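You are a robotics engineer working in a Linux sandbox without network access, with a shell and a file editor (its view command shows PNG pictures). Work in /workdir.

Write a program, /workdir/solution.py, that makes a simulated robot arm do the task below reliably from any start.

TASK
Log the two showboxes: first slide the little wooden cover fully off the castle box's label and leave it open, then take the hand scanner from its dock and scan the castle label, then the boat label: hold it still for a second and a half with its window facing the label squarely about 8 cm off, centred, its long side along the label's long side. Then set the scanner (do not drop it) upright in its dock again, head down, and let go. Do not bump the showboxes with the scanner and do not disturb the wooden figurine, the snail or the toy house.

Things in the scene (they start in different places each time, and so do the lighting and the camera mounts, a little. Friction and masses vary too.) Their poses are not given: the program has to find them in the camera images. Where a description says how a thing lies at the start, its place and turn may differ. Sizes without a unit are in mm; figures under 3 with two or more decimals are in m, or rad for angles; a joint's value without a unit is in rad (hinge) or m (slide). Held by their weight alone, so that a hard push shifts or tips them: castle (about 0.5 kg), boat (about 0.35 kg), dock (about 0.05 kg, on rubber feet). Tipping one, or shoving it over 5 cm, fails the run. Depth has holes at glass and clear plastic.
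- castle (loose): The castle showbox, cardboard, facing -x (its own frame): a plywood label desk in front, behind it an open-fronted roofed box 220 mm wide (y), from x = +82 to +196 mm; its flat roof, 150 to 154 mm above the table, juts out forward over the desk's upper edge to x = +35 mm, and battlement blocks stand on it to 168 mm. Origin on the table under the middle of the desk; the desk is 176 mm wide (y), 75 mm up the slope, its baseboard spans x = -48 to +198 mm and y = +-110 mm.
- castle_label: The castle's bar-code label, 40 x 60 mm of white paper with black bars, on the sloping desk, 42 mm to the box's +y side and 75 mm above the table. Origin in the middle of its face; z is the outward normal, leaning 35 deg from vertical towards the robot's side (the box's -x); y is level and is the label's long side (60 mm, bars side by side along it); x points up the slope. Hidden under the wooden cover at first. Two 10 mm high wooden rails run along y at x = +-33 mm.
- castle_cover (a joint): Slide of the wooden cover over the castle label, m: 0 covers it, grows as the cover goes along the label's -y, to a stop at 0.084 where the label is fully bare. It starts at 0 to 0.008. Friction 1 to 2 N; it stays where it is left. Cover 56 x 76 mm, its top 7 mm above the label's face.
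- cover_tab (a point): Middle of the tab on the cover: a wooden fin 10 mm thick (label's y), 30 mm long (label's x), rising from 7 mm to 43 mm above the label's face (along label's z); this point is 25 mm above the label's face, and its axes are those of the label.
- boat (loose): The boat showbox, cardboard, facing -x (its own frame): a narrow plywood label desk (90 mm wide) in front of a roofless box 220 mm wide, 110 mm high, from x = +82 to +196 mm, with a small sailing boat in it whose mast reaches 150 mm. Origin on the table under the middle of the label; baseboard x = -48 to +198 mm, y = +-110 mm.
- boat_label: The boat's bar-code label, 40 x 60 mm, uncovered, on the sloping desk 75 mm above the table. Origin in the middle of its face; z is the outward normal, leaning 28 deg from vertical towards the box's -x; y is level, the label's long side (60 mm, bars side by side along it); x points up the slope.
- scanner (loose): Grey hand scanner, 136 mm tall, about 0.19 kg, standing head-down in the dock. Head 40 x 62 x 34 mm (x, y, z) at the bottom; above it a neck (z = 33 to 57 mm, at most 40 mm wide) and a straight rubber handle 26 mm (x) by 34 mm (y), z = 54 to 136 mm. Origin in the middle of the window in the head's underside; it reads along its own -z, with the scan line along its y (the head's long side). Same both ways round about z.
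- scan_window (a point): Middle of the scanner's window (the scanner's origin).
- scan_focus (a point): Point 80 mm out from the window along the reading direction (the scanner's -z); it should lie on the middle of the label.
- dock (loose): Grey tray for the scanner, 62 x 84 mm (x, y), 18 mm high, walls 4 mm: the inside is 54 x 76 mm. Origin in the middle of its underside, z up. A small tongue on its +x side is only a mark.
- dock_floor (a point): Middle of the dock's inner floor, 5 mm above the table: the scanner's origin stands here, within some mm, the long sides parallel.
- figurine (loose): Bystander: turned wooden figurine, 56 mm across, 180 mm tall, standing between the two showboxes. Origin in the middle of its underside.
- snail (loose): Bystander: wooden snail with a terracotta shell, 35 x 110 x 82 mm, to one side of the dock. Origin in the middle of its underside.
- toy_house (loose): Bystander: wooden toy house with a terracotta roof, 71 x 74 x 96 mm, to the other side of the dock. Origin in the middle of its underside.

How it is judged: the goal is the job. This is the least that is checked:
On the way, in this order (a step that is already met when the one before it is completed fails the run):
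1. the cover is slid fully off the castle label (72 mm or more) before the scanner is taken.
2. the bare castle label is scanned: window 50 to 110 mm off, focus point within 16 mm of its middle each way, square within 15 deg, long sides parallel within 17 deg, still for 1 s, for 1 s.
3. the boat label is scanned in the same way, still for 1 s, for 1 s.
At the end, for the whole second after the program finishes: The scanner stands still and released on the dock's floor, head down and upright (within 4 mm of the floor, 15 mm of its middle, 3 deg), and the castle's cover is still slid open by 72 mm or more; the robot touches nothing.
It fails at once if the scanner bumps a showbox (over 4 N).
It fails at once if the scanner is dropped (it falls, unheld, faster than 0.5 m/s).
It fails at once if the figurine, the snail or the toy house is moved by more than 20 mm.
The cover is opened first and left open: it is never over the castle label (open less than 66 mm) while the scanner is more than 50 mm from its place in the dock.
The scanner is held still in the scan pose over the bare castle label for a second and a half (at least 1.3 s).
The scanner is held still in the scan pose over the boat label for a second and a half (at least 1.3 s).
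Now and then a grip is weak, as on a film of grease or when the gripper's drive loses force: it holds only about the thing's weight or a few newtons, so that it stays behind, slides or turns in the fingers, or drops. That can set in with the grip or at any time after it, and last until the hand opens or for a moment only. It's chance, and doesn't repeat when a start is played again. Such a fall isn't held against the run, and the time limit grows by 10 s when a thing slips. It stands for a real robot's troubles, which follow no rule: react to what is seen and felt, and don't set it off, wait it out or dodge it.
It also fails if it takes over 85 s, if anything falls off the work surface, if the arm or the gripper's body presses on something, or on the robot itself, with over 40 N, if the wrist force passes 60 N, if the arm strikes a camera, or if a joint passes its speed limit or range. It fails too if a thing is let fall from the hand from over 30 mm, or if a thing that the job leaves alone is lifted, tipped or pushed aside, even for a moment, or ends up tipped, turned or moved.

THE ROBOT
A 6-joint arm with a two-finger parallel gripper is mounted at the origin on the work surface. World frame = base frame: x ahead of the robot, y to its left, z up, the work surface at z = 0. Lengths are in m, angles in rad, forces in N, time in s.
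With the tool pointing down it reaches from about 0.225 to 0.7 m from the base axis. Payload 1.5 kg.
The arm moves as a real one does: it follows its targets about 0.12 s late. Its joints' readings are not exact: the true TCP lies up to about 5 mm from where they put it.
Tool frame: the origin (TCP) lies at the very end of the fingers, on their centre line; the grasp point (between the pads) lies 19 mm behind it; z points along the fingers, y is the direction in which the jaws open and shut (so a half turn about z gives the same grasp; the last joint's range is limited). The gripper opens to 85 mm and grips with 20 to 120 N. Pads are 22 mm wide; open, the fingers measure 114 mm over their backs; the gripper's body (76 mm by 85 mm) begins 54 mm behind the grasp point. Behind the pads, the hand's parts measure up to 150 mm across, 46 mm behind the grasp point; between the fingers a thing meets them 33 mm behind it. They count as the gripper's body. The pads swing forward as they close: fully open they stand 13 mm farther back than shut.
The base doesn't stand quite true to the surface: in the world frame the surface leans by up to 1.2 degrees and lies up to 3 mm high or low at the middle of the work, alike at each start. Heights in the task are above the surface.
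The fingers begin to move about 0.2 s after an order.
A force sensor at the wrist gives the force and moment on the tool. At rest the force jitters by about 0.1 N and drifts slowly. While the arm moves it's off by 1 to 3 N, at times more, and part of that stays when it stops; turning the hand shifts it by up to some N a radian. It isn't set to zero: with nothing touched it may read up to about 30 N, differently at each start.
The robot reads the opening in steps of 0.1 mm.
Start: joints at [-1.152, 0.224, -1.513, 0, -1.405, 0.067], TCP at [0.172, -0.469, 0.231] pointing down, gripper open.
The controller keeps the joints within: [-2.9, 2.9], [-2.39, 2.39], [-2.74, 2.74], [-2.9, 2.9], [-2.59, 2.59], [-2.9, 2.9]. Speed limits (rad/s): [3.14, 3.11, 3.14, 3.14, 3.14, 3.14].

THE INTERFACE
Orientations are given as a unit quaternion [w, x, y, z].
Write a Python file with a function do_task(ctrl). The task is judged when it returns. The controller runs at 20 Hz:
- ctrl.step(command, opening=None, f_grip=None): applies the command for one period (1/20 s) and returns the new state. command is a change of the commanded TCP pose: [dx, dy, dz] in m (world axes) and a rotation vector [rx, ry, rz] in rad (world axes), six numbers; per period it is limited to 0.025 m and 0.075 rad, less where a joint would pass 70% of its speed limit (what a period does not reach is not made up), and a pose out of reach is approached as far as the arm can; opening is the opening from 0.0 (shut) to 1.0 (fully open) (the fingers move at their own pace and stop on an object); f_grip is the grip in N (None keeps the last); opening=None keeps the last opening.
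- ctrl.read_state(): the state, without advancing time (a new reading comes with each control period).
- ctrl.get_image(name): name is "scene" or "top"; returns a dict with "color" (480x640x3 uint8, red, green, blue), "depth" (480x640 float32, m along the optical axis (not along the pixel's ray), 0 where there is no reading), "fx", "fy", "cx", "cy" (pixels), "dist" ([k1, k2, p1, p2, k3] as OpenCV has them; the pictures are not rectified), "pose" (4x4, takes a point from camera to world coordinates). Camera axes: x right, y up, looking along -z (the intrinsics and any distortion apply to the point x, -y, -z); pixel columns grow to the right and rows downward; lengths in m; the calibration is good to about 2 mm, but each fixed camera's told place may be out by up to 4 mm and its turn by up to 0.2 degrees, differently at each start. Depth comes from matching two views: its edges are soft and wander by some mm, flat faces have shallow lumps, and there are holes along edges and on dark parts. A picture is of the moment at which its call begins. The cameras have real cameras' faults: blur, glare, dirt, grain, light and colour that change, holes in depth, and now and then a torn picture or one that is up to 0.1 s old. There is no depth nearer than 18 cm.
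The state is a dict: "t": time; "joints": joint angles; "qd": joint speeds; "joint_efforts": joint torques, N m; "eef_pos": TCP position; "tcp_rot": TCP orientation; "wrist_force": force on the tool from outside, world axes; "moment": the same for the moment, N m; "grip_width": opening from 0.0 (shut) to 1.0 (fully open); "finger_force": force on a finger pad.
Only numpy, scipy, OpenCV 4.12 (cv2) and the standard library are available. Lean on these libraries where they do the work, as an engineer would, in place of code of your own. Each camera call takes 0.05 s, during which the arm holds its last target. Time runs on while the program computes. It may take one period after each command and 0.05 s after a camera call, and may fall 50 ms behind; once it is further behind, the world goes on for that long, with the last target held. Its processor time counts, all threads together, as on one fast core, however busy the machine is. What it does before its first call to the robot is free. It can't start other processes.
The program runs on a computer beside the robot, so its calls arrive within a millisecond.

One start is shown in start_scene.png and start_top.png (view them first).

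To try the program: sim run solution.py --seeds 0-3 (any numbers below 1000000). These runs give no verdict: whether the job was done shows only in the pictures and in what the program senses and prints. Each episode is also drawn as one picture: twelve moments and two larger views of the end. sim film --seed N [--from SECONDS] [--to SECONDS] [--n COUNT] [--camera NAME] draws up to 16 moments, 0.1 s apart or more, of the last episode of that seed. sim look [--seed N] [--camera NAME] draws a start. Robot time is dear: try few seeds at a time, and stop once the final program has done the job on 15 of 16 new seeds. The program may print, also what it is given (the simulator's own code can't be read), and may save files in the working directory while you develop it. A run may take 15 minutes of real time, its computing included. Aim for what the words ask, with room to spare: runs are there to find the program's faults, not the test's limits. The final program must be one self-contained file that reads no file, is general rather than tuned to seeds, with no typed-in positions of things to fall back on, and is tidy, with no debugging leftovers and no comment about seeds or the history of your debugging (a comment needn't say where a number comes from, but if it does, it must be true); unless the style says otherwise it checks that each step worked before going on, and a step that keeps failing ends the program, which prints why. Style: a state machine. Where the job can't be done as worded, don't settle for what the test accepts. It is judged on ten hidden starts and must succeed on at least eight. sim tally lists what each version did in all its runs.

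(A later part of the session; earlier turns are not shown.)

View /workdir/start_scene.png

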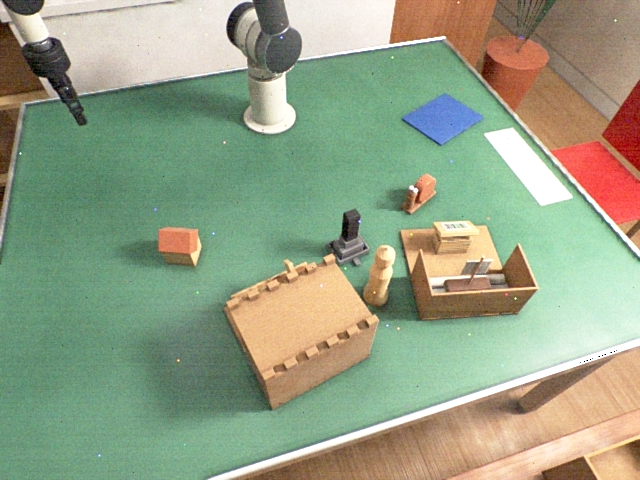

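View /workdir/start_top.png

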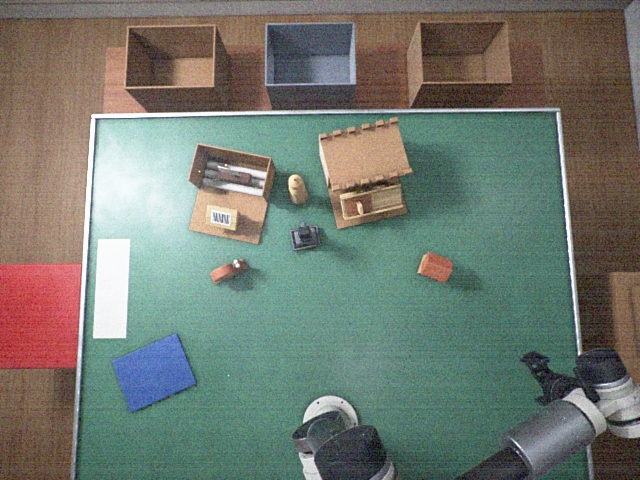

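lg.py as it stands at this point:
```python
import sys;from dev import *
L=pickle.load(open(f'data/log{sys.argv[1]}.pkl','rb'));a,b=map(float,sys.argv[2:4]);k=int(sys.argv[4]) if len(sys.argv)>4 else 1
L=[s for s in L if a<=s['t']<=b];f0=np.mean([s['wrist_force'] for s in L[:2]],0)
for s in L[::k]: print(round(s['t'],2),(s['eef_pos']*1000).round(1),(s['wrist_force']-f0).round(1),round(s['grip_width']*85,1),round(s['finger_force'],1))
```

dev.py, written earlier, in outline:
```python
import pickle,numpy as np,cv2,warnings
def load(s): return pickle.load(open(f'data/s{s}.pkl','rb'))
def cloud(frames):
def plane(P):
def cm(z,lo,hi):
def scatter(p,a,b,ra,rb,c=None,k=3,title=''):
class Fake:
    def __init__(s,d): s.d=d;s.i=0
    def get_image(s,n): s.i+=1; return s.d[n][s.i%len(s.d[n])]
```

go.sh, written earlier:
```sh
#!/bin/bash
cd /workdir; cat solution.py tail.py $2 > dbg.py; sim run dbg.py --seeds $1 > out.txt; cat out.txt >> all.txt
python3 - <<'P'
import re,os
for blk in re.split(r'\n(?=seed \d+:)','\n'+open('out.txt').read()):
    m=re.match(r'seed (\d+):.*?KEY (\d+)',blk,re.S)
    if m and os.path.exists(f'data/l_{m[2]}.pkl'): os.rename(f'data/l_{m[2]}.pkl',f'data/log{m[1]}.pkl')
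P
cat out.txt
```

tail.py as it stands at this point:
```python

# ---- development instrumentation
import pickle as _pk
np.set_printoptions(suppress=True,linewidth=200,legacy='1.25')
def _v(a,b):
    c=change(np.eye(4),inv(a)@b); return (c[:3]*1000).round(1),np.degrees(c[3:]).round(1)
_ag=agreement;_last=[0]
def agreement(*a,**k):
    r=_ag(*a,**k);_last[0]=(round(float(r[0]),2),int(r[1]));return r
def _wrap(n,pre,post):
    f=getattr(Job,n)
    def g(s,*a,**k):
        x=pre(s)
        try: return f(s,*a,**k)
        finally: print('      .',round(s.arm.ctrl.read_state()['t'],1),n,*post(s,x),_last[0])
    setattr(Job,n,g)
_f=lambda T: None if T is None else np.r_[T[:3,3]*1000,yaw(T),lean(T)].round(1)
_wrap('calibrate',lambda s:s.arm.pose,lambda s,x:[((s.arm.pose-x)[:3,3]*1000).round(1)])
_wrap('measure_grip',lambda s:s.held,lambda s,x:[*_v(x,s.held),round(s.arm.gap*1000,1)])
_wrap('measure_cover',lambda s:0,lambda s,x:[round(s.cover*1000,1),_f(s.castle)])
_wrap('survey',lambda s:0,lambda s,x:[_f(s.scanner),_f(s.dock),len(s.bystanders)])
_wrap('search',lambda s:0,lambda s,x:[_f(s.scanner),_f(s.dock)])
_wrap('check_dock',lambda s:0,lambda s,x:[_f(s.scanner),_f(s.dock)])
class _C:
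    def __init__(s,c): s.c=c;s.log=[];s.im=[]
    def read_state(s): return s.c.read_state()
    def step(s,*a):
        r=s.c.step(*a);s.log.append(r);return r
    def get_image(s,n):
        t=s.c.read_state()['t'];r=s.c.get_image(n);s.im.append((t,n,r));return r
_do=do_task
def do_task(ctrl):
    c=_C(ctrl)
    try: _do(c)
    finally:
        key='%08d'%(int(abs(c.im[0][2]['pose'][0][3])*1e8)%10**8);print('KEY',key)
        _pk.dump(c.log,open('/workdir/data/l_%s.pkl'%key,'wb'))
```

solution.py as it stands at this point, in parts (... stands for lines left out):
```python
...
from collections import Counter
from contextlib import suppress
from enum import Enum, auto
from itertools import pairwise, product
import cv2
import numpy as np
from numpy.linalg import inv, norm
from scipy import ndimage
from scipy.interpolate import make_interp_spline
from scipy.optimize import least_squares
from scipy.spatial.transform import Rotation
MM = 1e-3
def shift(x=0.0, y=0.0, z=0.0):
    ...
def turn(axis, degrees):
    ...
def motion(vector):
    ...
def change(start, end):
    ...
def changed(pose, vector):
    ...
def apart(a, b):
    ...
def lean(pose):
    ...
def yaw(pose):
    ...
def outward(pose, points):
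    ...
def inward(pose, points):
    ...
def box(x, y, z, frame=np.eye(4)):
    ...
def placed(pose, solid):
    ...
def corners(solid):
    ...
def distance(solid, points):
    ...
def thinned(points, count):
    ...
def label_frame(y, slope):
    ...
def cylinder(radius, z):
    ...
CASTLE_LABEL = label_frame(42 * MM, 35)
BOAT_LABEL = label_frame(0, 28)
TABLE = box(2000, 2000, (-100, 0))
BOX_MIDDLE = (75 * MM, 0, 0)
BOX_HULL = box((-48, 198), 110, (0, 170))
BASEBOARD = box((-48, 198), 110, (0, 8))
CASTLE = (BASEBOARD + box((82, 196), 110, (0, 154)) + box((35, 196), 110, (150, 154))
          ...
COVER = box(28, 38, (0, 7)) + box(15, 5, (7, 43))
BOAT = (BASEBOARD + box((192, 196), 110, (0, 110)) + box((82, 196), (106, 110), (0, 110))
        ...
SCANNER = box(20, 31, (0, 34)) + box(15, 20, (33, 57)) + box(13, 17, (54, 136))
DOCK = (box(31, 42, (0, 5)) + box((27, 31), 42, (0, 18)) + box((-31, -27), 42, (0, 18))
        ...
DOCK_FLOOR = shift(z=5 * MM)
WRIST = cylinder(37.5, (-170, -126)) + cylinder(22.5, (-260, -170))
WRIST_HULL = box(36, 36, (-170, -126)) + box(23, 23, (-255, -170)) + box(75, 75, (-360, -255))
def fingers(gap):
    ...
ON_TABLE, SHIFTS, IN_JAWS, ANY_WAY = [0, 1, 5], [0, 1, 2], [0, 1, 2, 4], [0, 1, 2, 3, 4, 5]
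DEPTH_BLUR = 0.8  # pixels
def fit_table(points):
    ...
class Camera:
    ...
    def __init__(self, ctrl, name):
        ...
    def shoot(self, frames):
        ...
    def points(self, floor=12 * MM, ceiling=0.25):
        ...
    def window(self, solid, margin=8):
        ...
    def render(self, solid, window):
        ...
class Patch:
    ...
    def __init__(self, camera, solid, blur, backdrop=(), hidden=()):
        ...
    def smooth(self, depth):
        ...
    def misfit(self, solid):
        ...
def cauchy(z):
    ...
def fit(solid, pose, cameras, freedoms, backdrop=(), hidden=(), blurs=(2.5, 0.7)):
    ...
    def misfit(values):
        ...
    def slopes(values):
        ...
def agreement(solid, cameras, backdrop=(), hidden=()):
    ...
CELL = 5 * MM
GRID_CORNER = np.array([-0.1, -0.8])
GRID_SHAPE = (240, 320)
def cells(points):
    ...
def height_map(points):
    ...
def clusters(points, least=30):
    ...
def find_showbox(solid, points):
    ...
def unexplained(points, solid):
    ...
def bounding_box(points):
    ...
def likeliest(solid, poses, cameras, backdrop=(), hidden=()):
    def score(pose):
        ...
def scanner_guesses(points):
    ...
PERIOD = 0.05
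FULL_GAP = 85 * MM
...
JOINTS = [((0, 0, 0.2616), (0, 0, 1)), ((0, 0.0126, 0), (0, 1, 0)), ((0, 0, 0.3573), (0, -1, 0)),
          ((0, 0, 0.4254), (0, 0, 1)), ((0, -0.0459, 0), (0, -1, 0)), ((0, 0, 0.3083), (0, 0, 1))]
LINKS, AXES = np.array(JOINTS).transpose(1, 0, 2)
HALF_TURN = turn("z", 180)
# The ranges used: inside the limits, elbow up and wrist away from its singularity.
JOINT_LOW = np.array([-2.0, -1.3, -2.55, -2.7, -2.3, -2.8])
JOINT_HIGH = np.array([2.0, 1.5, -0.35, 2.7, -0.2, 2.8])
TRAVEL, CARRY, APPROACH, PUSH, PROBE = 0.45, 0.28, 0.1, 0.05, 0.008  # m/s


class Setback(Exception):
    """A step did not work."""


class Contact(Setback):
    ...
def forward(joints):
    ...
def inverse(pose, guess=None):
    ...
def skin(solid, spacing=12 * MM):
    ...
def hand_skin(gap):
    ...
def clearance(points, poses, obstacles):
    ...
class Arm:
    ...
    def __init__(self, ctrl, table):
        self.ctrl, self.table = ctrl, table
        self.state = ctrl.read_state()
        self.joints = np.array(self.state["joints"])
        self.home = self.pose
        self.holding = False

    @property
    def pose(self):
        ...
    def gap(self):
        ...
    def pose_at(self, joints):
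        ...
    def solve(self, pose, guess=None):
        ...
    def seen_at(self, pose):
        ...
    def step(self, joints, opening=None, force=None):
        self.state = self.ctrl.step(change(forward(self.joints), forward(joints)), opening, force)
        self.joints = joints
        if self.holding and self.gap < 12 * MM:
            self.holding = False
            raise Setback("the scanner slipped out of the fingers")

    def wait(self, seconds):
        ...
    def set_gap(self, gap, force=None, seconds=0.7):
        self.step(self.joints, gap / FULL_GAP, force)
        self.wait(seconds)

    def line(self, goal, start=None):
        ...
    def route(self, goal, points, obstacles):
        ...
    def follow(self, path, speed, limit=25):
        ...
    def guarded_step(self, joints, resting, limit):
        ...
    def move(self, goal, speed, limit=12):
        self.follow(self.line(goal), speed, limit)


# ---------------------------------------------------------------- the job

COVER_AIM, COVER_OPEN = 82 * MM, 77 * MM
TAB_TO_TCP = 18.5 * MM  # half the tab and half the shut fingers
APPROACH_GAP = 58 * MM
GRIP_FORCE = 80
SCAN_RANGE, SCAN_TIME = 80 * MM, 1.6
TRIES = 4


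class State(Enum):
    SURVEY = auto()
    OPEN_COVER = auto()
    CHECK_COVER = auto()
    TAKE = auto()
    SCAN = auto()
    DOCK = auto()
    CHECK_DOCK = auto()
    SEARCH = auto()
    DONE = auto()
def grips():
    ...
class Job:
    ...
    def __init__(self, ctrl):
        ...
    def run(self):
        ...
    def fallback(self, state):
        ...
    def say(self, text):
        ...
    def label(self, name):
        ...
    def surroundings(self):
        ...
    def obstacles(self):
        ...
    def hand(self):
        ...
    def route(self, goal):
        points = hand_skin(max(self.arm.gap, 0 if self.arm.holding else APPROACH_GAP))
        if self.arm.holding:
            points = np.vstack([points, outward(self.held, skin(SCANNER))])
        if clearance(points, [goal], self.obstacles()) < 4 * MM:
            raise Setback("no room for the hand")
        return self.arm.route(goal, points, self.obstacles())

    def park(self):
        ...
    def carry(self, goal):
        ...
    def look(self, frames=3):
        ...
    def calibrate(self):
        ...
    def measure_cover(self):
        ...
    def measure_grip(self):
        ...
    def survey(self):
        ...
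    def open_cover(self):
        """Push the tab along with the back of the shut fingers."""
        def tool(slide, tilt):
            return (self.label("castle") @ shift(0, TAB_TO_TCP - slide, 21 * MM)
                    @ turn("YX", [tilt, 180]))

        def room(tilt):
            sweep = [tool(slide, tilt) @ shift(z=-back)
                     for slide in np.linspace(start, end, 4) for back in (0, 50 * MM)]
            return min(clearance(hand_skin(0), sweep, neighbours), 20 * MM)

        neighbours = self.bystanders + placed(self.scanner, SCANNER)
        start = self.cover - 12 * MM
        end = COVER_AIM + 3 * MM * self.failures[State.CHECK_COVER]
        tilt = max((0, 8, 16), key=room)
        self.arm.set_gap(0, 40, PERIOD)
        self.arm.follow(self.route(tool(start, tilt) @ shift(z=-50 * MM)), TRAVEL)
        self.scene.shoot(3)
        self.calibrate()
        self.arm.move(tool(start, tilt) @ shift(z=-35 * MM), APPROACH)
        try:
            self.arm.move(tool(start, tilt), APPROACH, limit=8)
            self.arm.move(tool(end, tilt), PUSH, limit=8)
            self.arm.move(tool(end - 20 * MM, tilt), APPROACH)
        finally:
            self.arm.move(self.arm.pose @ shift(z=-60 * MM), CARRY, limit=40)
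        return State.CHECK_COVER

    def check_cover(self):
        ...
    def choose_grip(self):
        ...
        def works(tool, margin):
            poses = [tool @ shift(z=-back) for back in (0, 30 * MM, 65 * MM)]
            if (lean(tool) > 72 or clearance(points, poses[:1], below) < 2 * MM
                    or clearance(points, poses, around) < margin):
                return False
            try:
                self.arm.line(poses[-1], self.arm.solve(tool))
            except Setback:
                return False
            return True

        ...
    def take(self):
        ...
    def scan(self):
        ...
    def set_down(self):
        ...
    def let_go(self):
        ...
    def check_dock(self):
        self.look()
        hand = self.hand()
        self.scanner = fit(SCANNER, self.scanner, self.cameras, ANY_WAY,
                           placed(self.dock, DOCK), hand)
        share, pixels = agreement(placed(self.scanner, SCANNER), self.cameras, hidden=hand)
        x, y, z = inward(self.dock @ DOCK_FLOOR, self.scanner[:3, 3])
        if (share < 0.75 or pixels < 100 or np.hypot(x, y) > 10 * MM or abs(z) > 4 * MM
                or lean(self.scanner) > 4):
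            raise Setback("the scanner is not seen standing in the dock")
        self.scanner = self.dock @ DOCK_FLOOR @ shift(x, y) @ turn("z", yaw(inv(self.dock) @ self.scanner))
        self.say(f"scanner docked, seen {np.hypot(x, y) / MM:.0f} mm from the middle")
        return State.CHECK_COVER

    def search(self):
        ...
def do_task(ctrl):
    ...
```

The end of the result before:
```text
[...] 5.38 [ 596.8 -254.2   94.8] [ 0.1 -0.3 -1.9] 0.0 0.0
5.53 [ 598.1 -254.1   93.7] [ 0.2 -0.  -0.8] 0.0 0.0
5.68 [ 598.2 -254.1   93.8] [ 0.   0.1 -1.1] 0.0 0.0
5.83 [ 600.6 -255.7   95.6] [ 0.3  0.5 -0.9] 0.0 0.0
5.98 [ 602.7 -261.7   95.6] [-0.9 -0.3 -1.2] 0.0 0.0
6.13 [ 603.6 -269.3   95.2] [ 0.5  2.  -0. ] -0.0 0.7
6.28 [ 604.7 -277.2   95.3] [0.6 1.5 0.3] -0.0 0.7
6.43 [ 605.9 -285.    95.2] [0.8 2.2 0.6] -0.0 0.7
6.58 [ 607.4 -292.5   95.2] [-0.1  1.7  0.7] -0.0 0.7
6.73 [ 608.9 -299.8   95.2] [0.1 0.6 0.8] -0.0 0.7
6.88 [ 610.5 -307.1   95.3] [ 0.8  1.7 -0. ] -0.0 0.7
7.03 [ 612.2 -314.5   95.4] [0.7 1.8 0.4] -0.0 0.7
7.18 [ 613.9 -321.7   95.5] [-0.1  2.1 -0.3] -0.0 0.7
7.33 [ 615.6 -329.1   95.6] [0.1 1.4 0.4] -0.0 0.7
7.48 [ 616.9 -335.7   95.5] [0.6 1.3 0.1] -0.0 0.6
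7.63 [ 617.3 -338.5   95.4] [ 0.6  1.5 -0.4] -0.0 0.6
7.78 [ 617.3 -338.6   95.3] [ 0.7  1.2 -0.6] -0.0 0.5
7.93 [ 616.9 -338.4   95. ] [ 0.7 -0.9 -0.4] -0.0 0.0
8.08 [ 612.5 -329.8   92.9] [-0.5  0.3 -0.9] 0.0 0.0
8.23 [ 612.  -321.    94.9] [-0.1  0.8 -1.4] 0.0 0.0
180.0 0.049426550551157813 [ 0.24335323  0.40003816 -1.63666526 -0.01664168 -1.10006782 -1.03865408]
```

```bash
cd /workdir; cat > ed.py <<'E'
s=open('/workdir/solution.py').read()
def R(a,b):
    global s
    assert s.count(a)==1,(a,s.count(a)); s=s.replace(a,b)
def B(a,b,new):
    global s
    assert s.count(a)==1,(a,s.count(a)); i=s.index(a);j=s.index(b,i); s=s[:i]+new+s[j:]
def W(): open('/workdir/solution.py','w').write(s)
E
python3 - <<'E'
from ed import *
R('lean(tool) > 72','180 - lean(tool) > 72')
R('TAB_TO_TCP = 18.5 * MM  # half the tab and half the shut fingers\n','TAB_GAP, TAB_FORCE, PRESS_FORCE = 36 * MM, 40, 10\n')
R('''        self.follow(self.line(goal), speed, limit)
''','''        self.follow(self.line(goal), speed, limit)

    def drag(self, goal, press):
        """Move in a straight line while bearing down with `press` N on what the fingers hold."""
        origin, resting = self.pose, self.wait(0.15)
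        steps = int(apart(origin, goal)[0] / (DRAG * PERIOD)) + 8
        shares = list((1 - np.cos(np.linspace(0, np.pi, steps))) / 2) + [1] * 4
        sunk = share = 0.0
        while shares:
            force = self.state["wrist_force"] - resting
            if norm(force) > 35:
                raise Contact("the slide jams")
            sunk += np.clip(0.015 * (press - force[2]), -0.3, 0.2) * MM
            if sunk > 7 * MM:
                raise Setback("the fingers slip")
            if force[2] > (0.3 if share else 0.7) * press:
                share = shares.pop(0)
            pose = shift(z=-sunk) @ changed(origin, change(origin, goal) * share)
            self.step(self.solve(pose, self.joints))
        self.move(goal, PUSH, limit=35)
''')
R('PUSH, PROBE = 0.45, 0.28, 0.1, 0.05, 0.008','PUSH, DRAG, PROBE = 0.45, 0.28, 0.1, 0.05, 0.035, 0.008')
R('"""Push the tab along with the back of the shut fingers."""','''"""Pinch the tab and slide it, bearing down so that the castle is not dragged along."""''')
R('''            return (self.label("castle") @ shift(0, TAB_TO_TCP - slide, 21 * MM)
                    @ turn("YX", [tilt, 180]))''','''            return self.label("castle") @ shift(0, -slide, 19 * MM) @ turn("YX", [tilt, 180])''')
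B('                     for slide in np.linspace(start, end, 4)','        return State.CHECK_COVER','''                     for slide in np.linspace(self.cover, COVER_AIM, 4) for back in (0, 45 * MM)]
            return min(clearance(hand_skin(TAB_GAP), sweep, neighbours), 20 * MM)

        neighbours = self.bystanders + placed(self.scanner, SCANNER)
        tilt = max((0, 8, 16), key=room)
        start, back = tool(self.cover, tilt), shift(z=-45 * MM)
        self.arm.set_gap(TAB_GAP, seconds=PERIOD)
        self.arm.follow(self.route(start @ back), TRAVEL)
        self.scene.shoot(3)
        self.calibrate()
        self.arm.move(start @ shift(z=-32 * MM), APPROACH)
        try:
            self.arm.move(start, APPROACH, limit=8)
            self.arm.set_gap(0, TAB_FORCE)
            if not 7 * MM < self.arm.gap < 14 * MM:
                raise Setback(f"the fingers closed to {self.arm.gap / MM:.0f} mm")
            self.arm.drag(tool(COVER_AIM, tilt), PRESS_FORCE)
        finally:
            self.arm.set_gap(TAB_GAP, seconds=0.5)
            self.arm.move(self.arm.pose @ back, APPROACH, limit=40)
''')
R('points = hand_skin(max(self.arm.gap, 0 if self.arm.holding else APPROACH_GAP))','points = hand_skin(self.arm.ordered_gap or self.arm.gap)')
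R('''        self.holding = False

    @property''','''        self.ordered_gap = FULL_GAP
        self.holding = False

    @property''')
R('''        self.step(self.joints, gap / FULL_GAP''','''        self.ordered_gap = gap
        self.step(self.joints, gap / FULL_GAP''')
W()
t=open('tail.py').read()
t=t.replace("        x=pre(s)\n","        x=pre(s)\n        if n in('calibrate','measure_grip','search','check_dock'): sn={'n':n,'job':{k:v for k,v in s.__dict__.items() if k in('castle','boat','dock','scanner','held','cover','bystanders')},'joints':s.arm.joints,'table':s.arm.table,'state':s.arm.state};_snap.append(sn)\n        else: sn={}\n")
t=t.replace("        finally: print(","        finally:\n            sn['cams']=[(c.pose,c.depth) for c in s.cameras]\n            print(")
t=t.replace("_ag=agreement;","_snap=[];_ag=agreement;").replace("_pk.dump(c.log,","_pk.dump((c.log,_snap[:36]),")
open('tail.py','w').write(t)
E
sed -i "s/'rb'));a,b/'rb'))[0];a,b/" lg.py; ./go.sh 0; python3 lg.py 0 6.3 12.5 2
```

```text
seed 0: ran (39.35 s, 1.9 s of it while the program computed)
  peaks (forces smoothed over 0.04 s; joint_speed as a share of its limit): {'wrist_N': 21.04, 'joint_speed': 0.45}
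  printed:
          . 1.6 measure_cover 6.2 [617.5 216.4   0.  -13.9   0. ] (1.0, 428)
          . 1.7 survey [406.8 173.    5.   26.6   0. ] [410.7 173.7   0.   24.4   0. ] 3 (0.98, 1030)
          . 4.9 calibrate [ 0.2 -2.6  6.9] (0.92, 1751)
          . 13.3 measure_cover 82.0 [617.2 214.8   0.  -14.1   0. ] (0.97, 202)
     12.8 s  cover open by 82 mm
          . 16.1 calibrate [1.1 0.3 4.2] (0.84, 1409)
          . 19.6 calibrate [-0.1 -0.6  1.6] (0.82, 1250)
          . 19.6 measure_grip [-1.3  0.4 -1.1] [ 0.3 -0.   0. ] 24.8 (0.89, 477)
     19.6 s  scanner taken
          . 22.3 calibrate [-3.5  0.6  0.1] (0.87, 1444)
          . 22.3 measure_grip [-0.7 -2.2 -0.8] [-0.8 -0.  -0. ] 24.8 (0.96, 1480)
          . 24.6 calibrate [-1.5 -0.1  0.1] (0.84, 1412)
          . 24.7 measure_grip [-0.1 -0.3 -1.7] [ 0.1 -0.  -0. ] 24.8 (0.97, 1488)
     24.7 s  castle scanned, seen 2 mm and 0 deg from the ideal pose
          . 27.5 calibrate [-0.1 -0.2  0.5] (0.87, 1824)
          . 27.6 measure_grip [0.7 0.5 1.1] [0.6 0.  0. ] 24.8 (0.99, 1172)
          . 29.8 calibrate [-0.8 -0.5  0.2] (0.85, 1745)
          . 29.9 measure_grip [-0.9  0.2 -1.7] [-0.2  0.   0. ] 24.8 (0.99, 1183)
     29.9 s  boat scanned, seen 2 mm and 0 deg from the ideal pose
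          . 33.0 calibrate [0. 0. 0.] (0.74, 1208)
          . 33.1 measure_grip [7.8 0.4 3.6] [ 0.7 -0.  -0. ] 24.8 (0.86, 552)
     37.2 s  scanner docked, seen 2 mm from the middle
          . 37.5 check_dock [409.2 172.5   5.   27.1   0. ] [410.7 173.7   0.   24.4   0. ] (1.0, 826)
          . 38.0 measure_cover 81.0 [617.  215.    0.  -14.2   0. ] (0.98, 413)
     37.2 s  cover open by 81 mm
     37.2 s  done
    KEY 37148567
seed 0 drawn, picture: /workdir/pics/film_20_0.png
1 run
6.33 [613.6 256.3  82.6] [ 0. -0.  0.] 36.0 0.0
6.43 [613.6 256.3  82.7] [-0.3 -0.1 -0.2] 36.0 0.0
6.53 [614.1 256.7  83.4] [-0.3 -0.3  0.1] 22.7 0.0
6.63 [614.6 256.9  83.8] [-1.   0.4 -0.8] 9.3 40.9
6.73 [614.6 256.9  83.8] [-0.4  0.4 -0.6] 9.3 40.8
6.83 [614.6 256.9  83.8] [-0.5  0.5 -0.7] 9.3 40.8
6.93 [614.6 257.   83.8] [-0.4  0.5 -0.7] 9.3 40.8
7.03 [614.6 256.9  83.8] [-0.4  0.4 -0.8] 9.3 40.8
7.13 [614.6 256.9  83.8] [-0.5  0.5 -0.8] 9.3 40.8
7.23 [614.7 257.1  83.9] [-0.2  0.3 -3.1] 9.3 40.5
7.33 [614.7 257.   83.9] [-0.3  0.3 -3.1] 9.3 40.5
7.43 [614.7 257.   83.8] [-0.1  0.4 -3.1] 9.3 40.5
7.53 [614.9 257.2  83.9] [-0.1  0.4 -3.2] 9.3 40.5
7.63 [615.1 257.4  84. ] [-0.3  0.1 -3.3] 9.3 40.5
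7.73 [615.2 257.6  83.9] [-0.3  0.2 -3.4] 9.3 40.5
7.83 [615.5 257.5  84.1] [-0.3  0.1 -3.5] 9.3 40.5
7.93 [615.7 257.7  84. ] [-0.4  0.5 -3.3] 9.3 40.5
8.03 [616.  257.6  83.8] [-2.8  0.2  3.4] 9.3 41.5
8.13 [616.1 257.7  83.7] [-4.1  0.1  7. ] 9.3 42.1
8.23 [616.2 257.7  83.7] [-4.2  0.1  7.5] 9.3 42.2
8.33 [616.3 257.7  83.8] [-4.1 -0.4  7.1] 9.3 42.2
8.43 [616.4 257.8  83.7] [-3.9 -0.4  6. ] 9.3 42.0
8.53 [616.8 257.9  83.7] [-4.3  1.7  8.4] 9.3 42.4
8.63 [617.1 257.6  83.6] [-7.6  3.2 19. ] 9.3 44.1
8.73 [616.8 256.1  83.6] [-6.3  3.5 19. ] 9.3 44.0
8.83 [616.1 253.2  83.6] [-6.3  3.4 16.8] 9.3 43.9
8.93 [615.3 250.   83.7] [-6.9  3.2 16.5] 9.3 43.6
9.03 [614.4 246.2  83.7] [-5.9  2.6 16.3] 9.3 43.5
9.13 [613.4 242.3  83.9] [-5.3  2.8 14.8] 9.3 43.3
9.23 [612.4 237.9  83.9] [-5.7  3.2 13.3] 9.3 43.2
9.33 [611.3 233.4  83.9] [-5.2  3.  12.5] 9.3 43.1
9.43 [610.1 228.7  84. ] [-4.5  3.2 12.2] 9.3 42.9
9.53 [609.1 223.9  84. ] [-4.1  2.8 10.8] 9.3 42.8
9.63 [608.1 219.1  84.1] [-3.3  2.2 10.8] 9.3 42.7
9.73 [607.  214.3  84.2] [-3.9  2.5  9.8] 9.3 42.6
9.83 [606.  209.7  84.2] [-3.7  2.8  9.6] 9.3 42.5
9.93 [605.  205.3  84.3] [-4.1  2.9  8.6] 9.3 42.4
10.03 [604.1 201.3  84.3] [-3.   3.4  8.2] 9.3 42.4
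10.13 [603.2 197.7  84.3] [-3.   2.7  8.2] 9.3 42.4
10.23 [602.4 194.4  84.4] [-4.1  2.9  9.1] 9.3 42.4
10.33 [601.7 191.6  84.4] [-3.   2.1  8.7] 9.3 42.4
10.43 [601.2 189.2  84.4] [-3.1  2.5  9.1] 9.3 42.4
10.53 [600.7 187.4  84.4] [-3.1  2.2  9.2] 9.3 42.4
10.63 [600.4 186.1  84.4] [-3.   1.8  9.1] 9.3 42.4
10.73 [600.2 185.4  84.5] [-3.2  2.   8.9] 9.3 42.4
10.83 [600.2 185.2  84.5] [-3.4  2.2  9.1] 9.3 42.4
10.93 [600.2 185.2  84.5] [-3.3  2.2  9.1] 9.3 42.4
11.03 [600.2 185.2  84.5] [-3.4  2.1  9.2] 9.3 42.4
11.13 [600.1 185.1  84.5] [1.1 0.9 1.2] 9.3 41.2
11.23 [599.4 184.7  84.6] [ 1.3  0.9 -0.2] 9.3 40.8
11.33 [598.4 184.3  84.6] [ 0.6  0.2 -1.9] 9.3 40.7
11.43 [597.6 184.1  84.6] [ 0.8  0.1 -3.2] 9.3 40.6
11.53 [596.9 183.8  84.6] [ 0.3  0.1 -3.5] 9.3 40.4
11.63 [597.  183.7  85.3] [-0.1 -0.1  0.4] 22.6 0.0
11.73 [597.  183.6  85.6] [ 0.2 -0.   0.1] 35.6 0.0
11.83 [596.9 183.6  85.6] [ 0.  0. -0.] 36.0 0.0
11.93 [596.8 183.5  85.5] [ 0.3 -0.   0. ] 36.0 0.0
12.03 [596.4 183.4  86.1] [-0.  -0.4 -0.8] 36.0 0.0
12.13 [595.4 182.7  90.2] [ 0.4 -0.1 -0.9] 36.0 0.0
12.23 [593.2 181.8  98. ] [ 0.1 -0.2  0.1] 36.0 0.0
12.33 [590.  183.1 107.7] [0.2 0.4 0.6] 36.0 0.0
12.43 [586.6 185.1 117.3] [-0.6  0.4  0.7] 36.0 0.0
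```

View /workdir/pics/film_20_0.png

```bash
cd /workdir; python3 lg.py 0 16.9 18.8 2; echo; python3 lg.py 0 33.8 36.4 2
cat >> dev.py <<'E'
class F2(Fake):
    def read_state(s): return s.d['state']
    def step(s,*a): return s.d['state']
def replay(seed,S):
    j=S.Job(F2(load(0)))
    for sn in pickle.load(open(f'data/log{seed}.pkl','rb'))[1]:
        j.__dict__.update(sn['job']);j.arm.joints=sn['joints'];j.arm.table=sn['table'];j.arm.state=sn['state'];j.arm.ctrl.d['state']=sn['state']
        for c,(p,d) in zip(j.cameras,sn['cams']): c.pose=p;c.depth=d;c.shoot=lambda n:None
        yield sn['n'],j
def panel(p,solid,sz=(220,300)):
    im=np.full(p.valid.shape,np.nan);im[p.valid]=p.misfit(solid);d=p.camera.depth[p.window].copy();d[d==0]=np.nan;lo=np.nanmin(d) if np.isfinite(d).any() else 0
    return np.vstack([cv2.resize(x,sz,interpolation=0) for x in(cm(d,lo,lo+.5),cm(im,-5,5))])
E
cat > t4.py <<'E'
from dev import *
from solution import *
import solution as S
ims=[]
for n,j in replay(0,S):
    if n!='calibrate': continue
    T=j.arm.pose;H=placed(T,fingers(j.arm.gap));F=fit(WRIST,T,[j.scene],SHIFTS,hidden=H)
    ims.append(panel(Patch(j.scene,placed(F,WRIST),.7,(),H),placed(F,WRIST)))
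    print(((F[:3,3]-(inv(j.top.table)@np.r_[j.arm.state['eef_pos'],1])[:3])*1000).round(1), ((forward(j.arm.joints)[:3,3]-j.arm.state['eef_pos'])*1000).round(1))
cv2.imwrite('a.png',np.hstack(ims))
E
python3 t4.py
```

View /workdir/a.png

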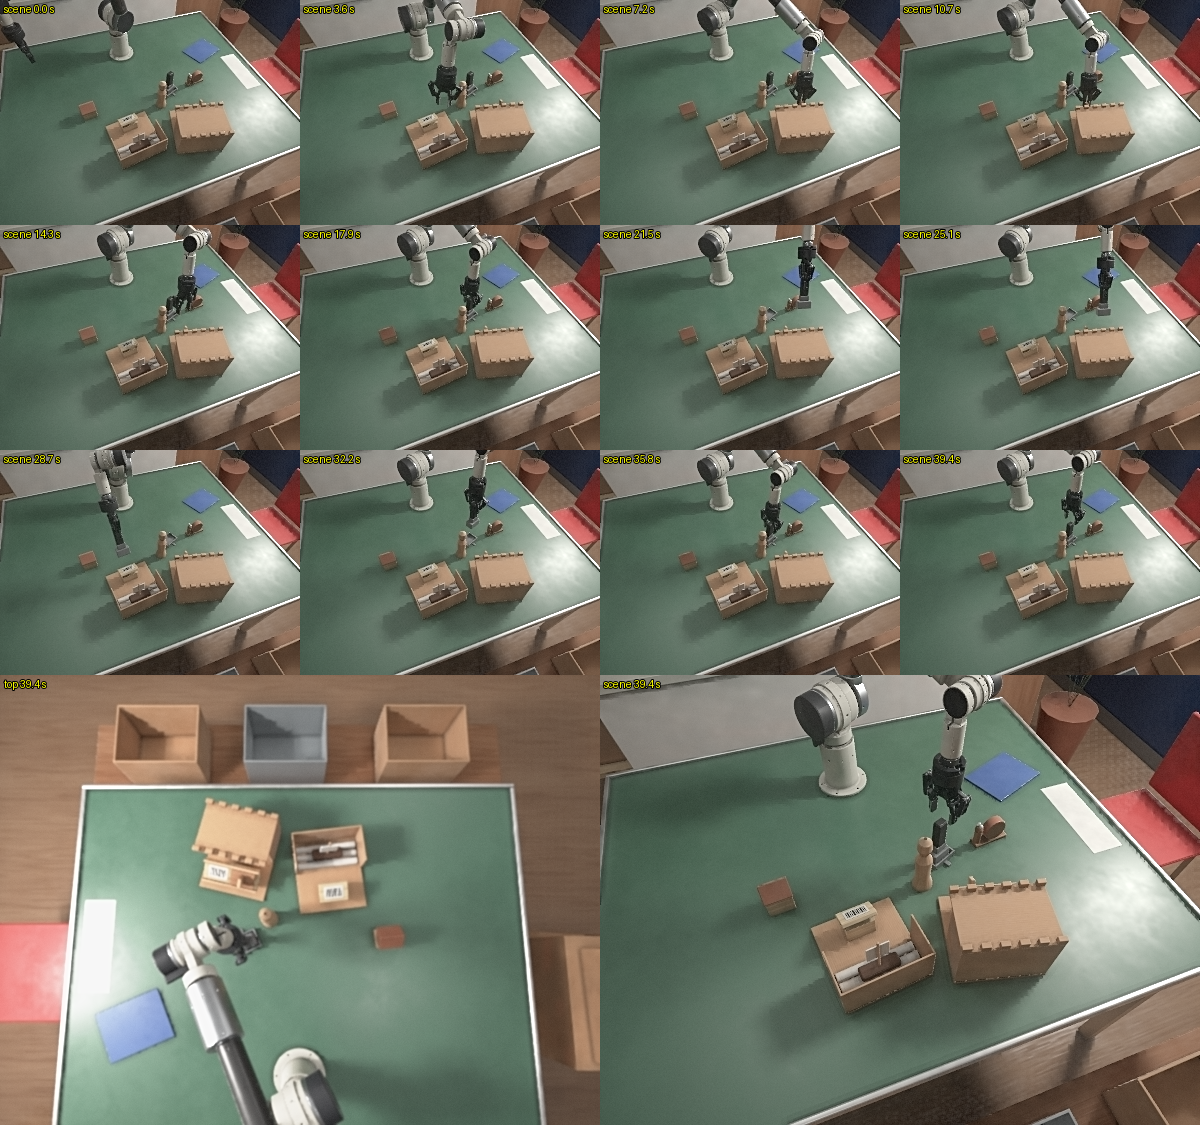

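```text
16.91 [405.2 177.2 135.5] [0.3 0.2 0. ] 58.0 0.0
17.01 [405.  177.1 126.9] [ 0.1 -0.5  0.3] 58.0 0.0
17.11 [404.5 176.9 116.5] [-0.2  0.8  1.4] 58.0 0.0
17.21 [404.4 177.  106.4] [-0.  -0.1 -0.8] 58.0 0.0
17.31 [404.5 177.   96.6] [-1.1  0.4 -0.7] 58.0 0.0
17.41 [404.1 176.9  88.9] [-0.4  0.4 -1.3] 58.0 0.0
17.51 [404.  176.8  85.3] [-0.2  0.4 -1.1] 58.0 0.0
17.61 [404.3 177.   84.9] [-0.3  0.6 -0.5] 58.0 0.0
17.71 [404.4 177.   84.9] [-0.4  0.3 -0.5] 58.0 0.0
17.81 [404.4 177.1  85. ] [-0.3  0.4 -0.5] 58.0 0.0
17.91 [404.3 177.1  84.9] [-0.3  0.4 -0.6] 52.2 0.0
18.01 [404.4 177.   84.9] [-0.5  0.6 -0.5] 37.4 0.0
18.11 [404.7 176.7  85. ] [-1.8 -0.1  3.8] 24.9 78.0
18.21 [404.7 176.6  85. ] [-1.7  1.4  5.8] 24.9 77.7
18.31 [404.7 176.6  85. ] [-1.6  1.4  6. ] 24.9 77.7
18.41 [404.7 176.6  85. ] [-1.6  1.4  5.9] 24.9 77.7
18.51 [404.7 176.6  85. ] [-1.6  1.5  5.9] 24.9 77.7
18.61 [404.6 176.6  85.1] [0.2 2.2 0.6] 24.8 78.0
18.71 [401.5 174.8  88.2] [-0.3  0.5 -3.3] 24.8 78.3

33.82 [408.9 177.2 108.2] [ 0.1 -0.  -0.2] 24.8 78.5
33.92 [409.5 177.7 107.6] [0.1 0.  0.6] 24.8 78.5
34.02 [409.3 177.7 104.3] [-0.7 -0.1  1.1] 24.8 78.5
34.12 [409.  177.5  99.2] [-0.3  0.  -0.1] 24.8 78.5
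34.22 [408.9 177.4  94. ] [-0.8  0.  -0.8] 24.8 78.5
34.32 [408.7 177.4  89.9] [-0.3 -0.1 -1.4] 24.8 78.5
34.42 [408.7 177.4  87.7] [-0.7 -0.1 -0.5] 24.8 78.5
34.52 [408.8 177.4  87.3] [-0.1  0.2 -0.1] 24.8 78.5
34.62 [408.9 177.4  87.3] [-0.3  0.1 -0.2] 24.8 78.5
34.72 [408.9 177.5  87.3] [-0.3  0.  -0.1] 24.8 78.5
34.82 [409.1 177.6  87.2] [-0.3  0.3 -0.1] 24.8 78.5
34.92 [409.2 177.6  86.7] [-0.5  0.6 -0.5] 24.8 78.5
35.02 [408.8 177.4  85.5] [-0.2 -0.4  2.1] 24.8 78.7
35.12 [409.  177.3  85.3] [-1.4 -1.  11.2] 24.8 79.8
35.22 [409.  177.3  85.3] [-1.7 -0.8 11.1] 24.8 79.8
35.32 [409.  177.3  85.3] [-1.6 -0.8 11.1] 24.8 79.8
35.42 [409.  177.3  85.3] [-1.7 -0.8 11.1] 24.8 79.8
35.52 [409.  177.3  85.3] [-1.6 -0.8 11.1] 24.8 79.8
35.62 [409.  177.2  85.2] [-0.3  0.4  2.3] 38.1 0.0
35.72 [409.  177.3  85.2] [-0.3  0.2  1.8] 52.9 0.0
35.82 [409.  177.3  85.2] [-0.4  0.2  1.7] 58.0 0.0
35.92 [409.  177.3  85.2] [-0.5  0.2  1.8] 58.0 0.0
36.02 [409.  177.3  85.2] [-0.5  0.   1.7] 58.0 0.0
36.12 [408.9 177.3  85.2] [-0.4  0.1  1.8] 58.0 0.0
36.22 [408.8 177.2  85.2] [-0.3  0.   1.4] 58.0 0.0
36.32 [406.4 175.8  87.5] [-0.3 -0.8  0.8] 58.0 0.0
[-0.5 -2.6  3.8] [-0.4 -0.1 -2.2]
[ 1.5 -1.6  8.2] [ 0.5  0.6 -1.7]
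[ 0.8 -2.  11.1] [-0.2  0.8 -0.4]
[-3.2 -2.3  8.7] [-0.5 -0.2 -3. ]
[-4.3 -1.9 11.3] [-0.1  0.3 -0.6]
[-4.9 -2.4  9.7] [-0.5  0.1 -2.8]
[-5.2 -2.7 12.2] [-0.1  0.3 -0.5]
[ 0.8 -3.7 15.7] [-0.2 -1.5 -2.4]
```

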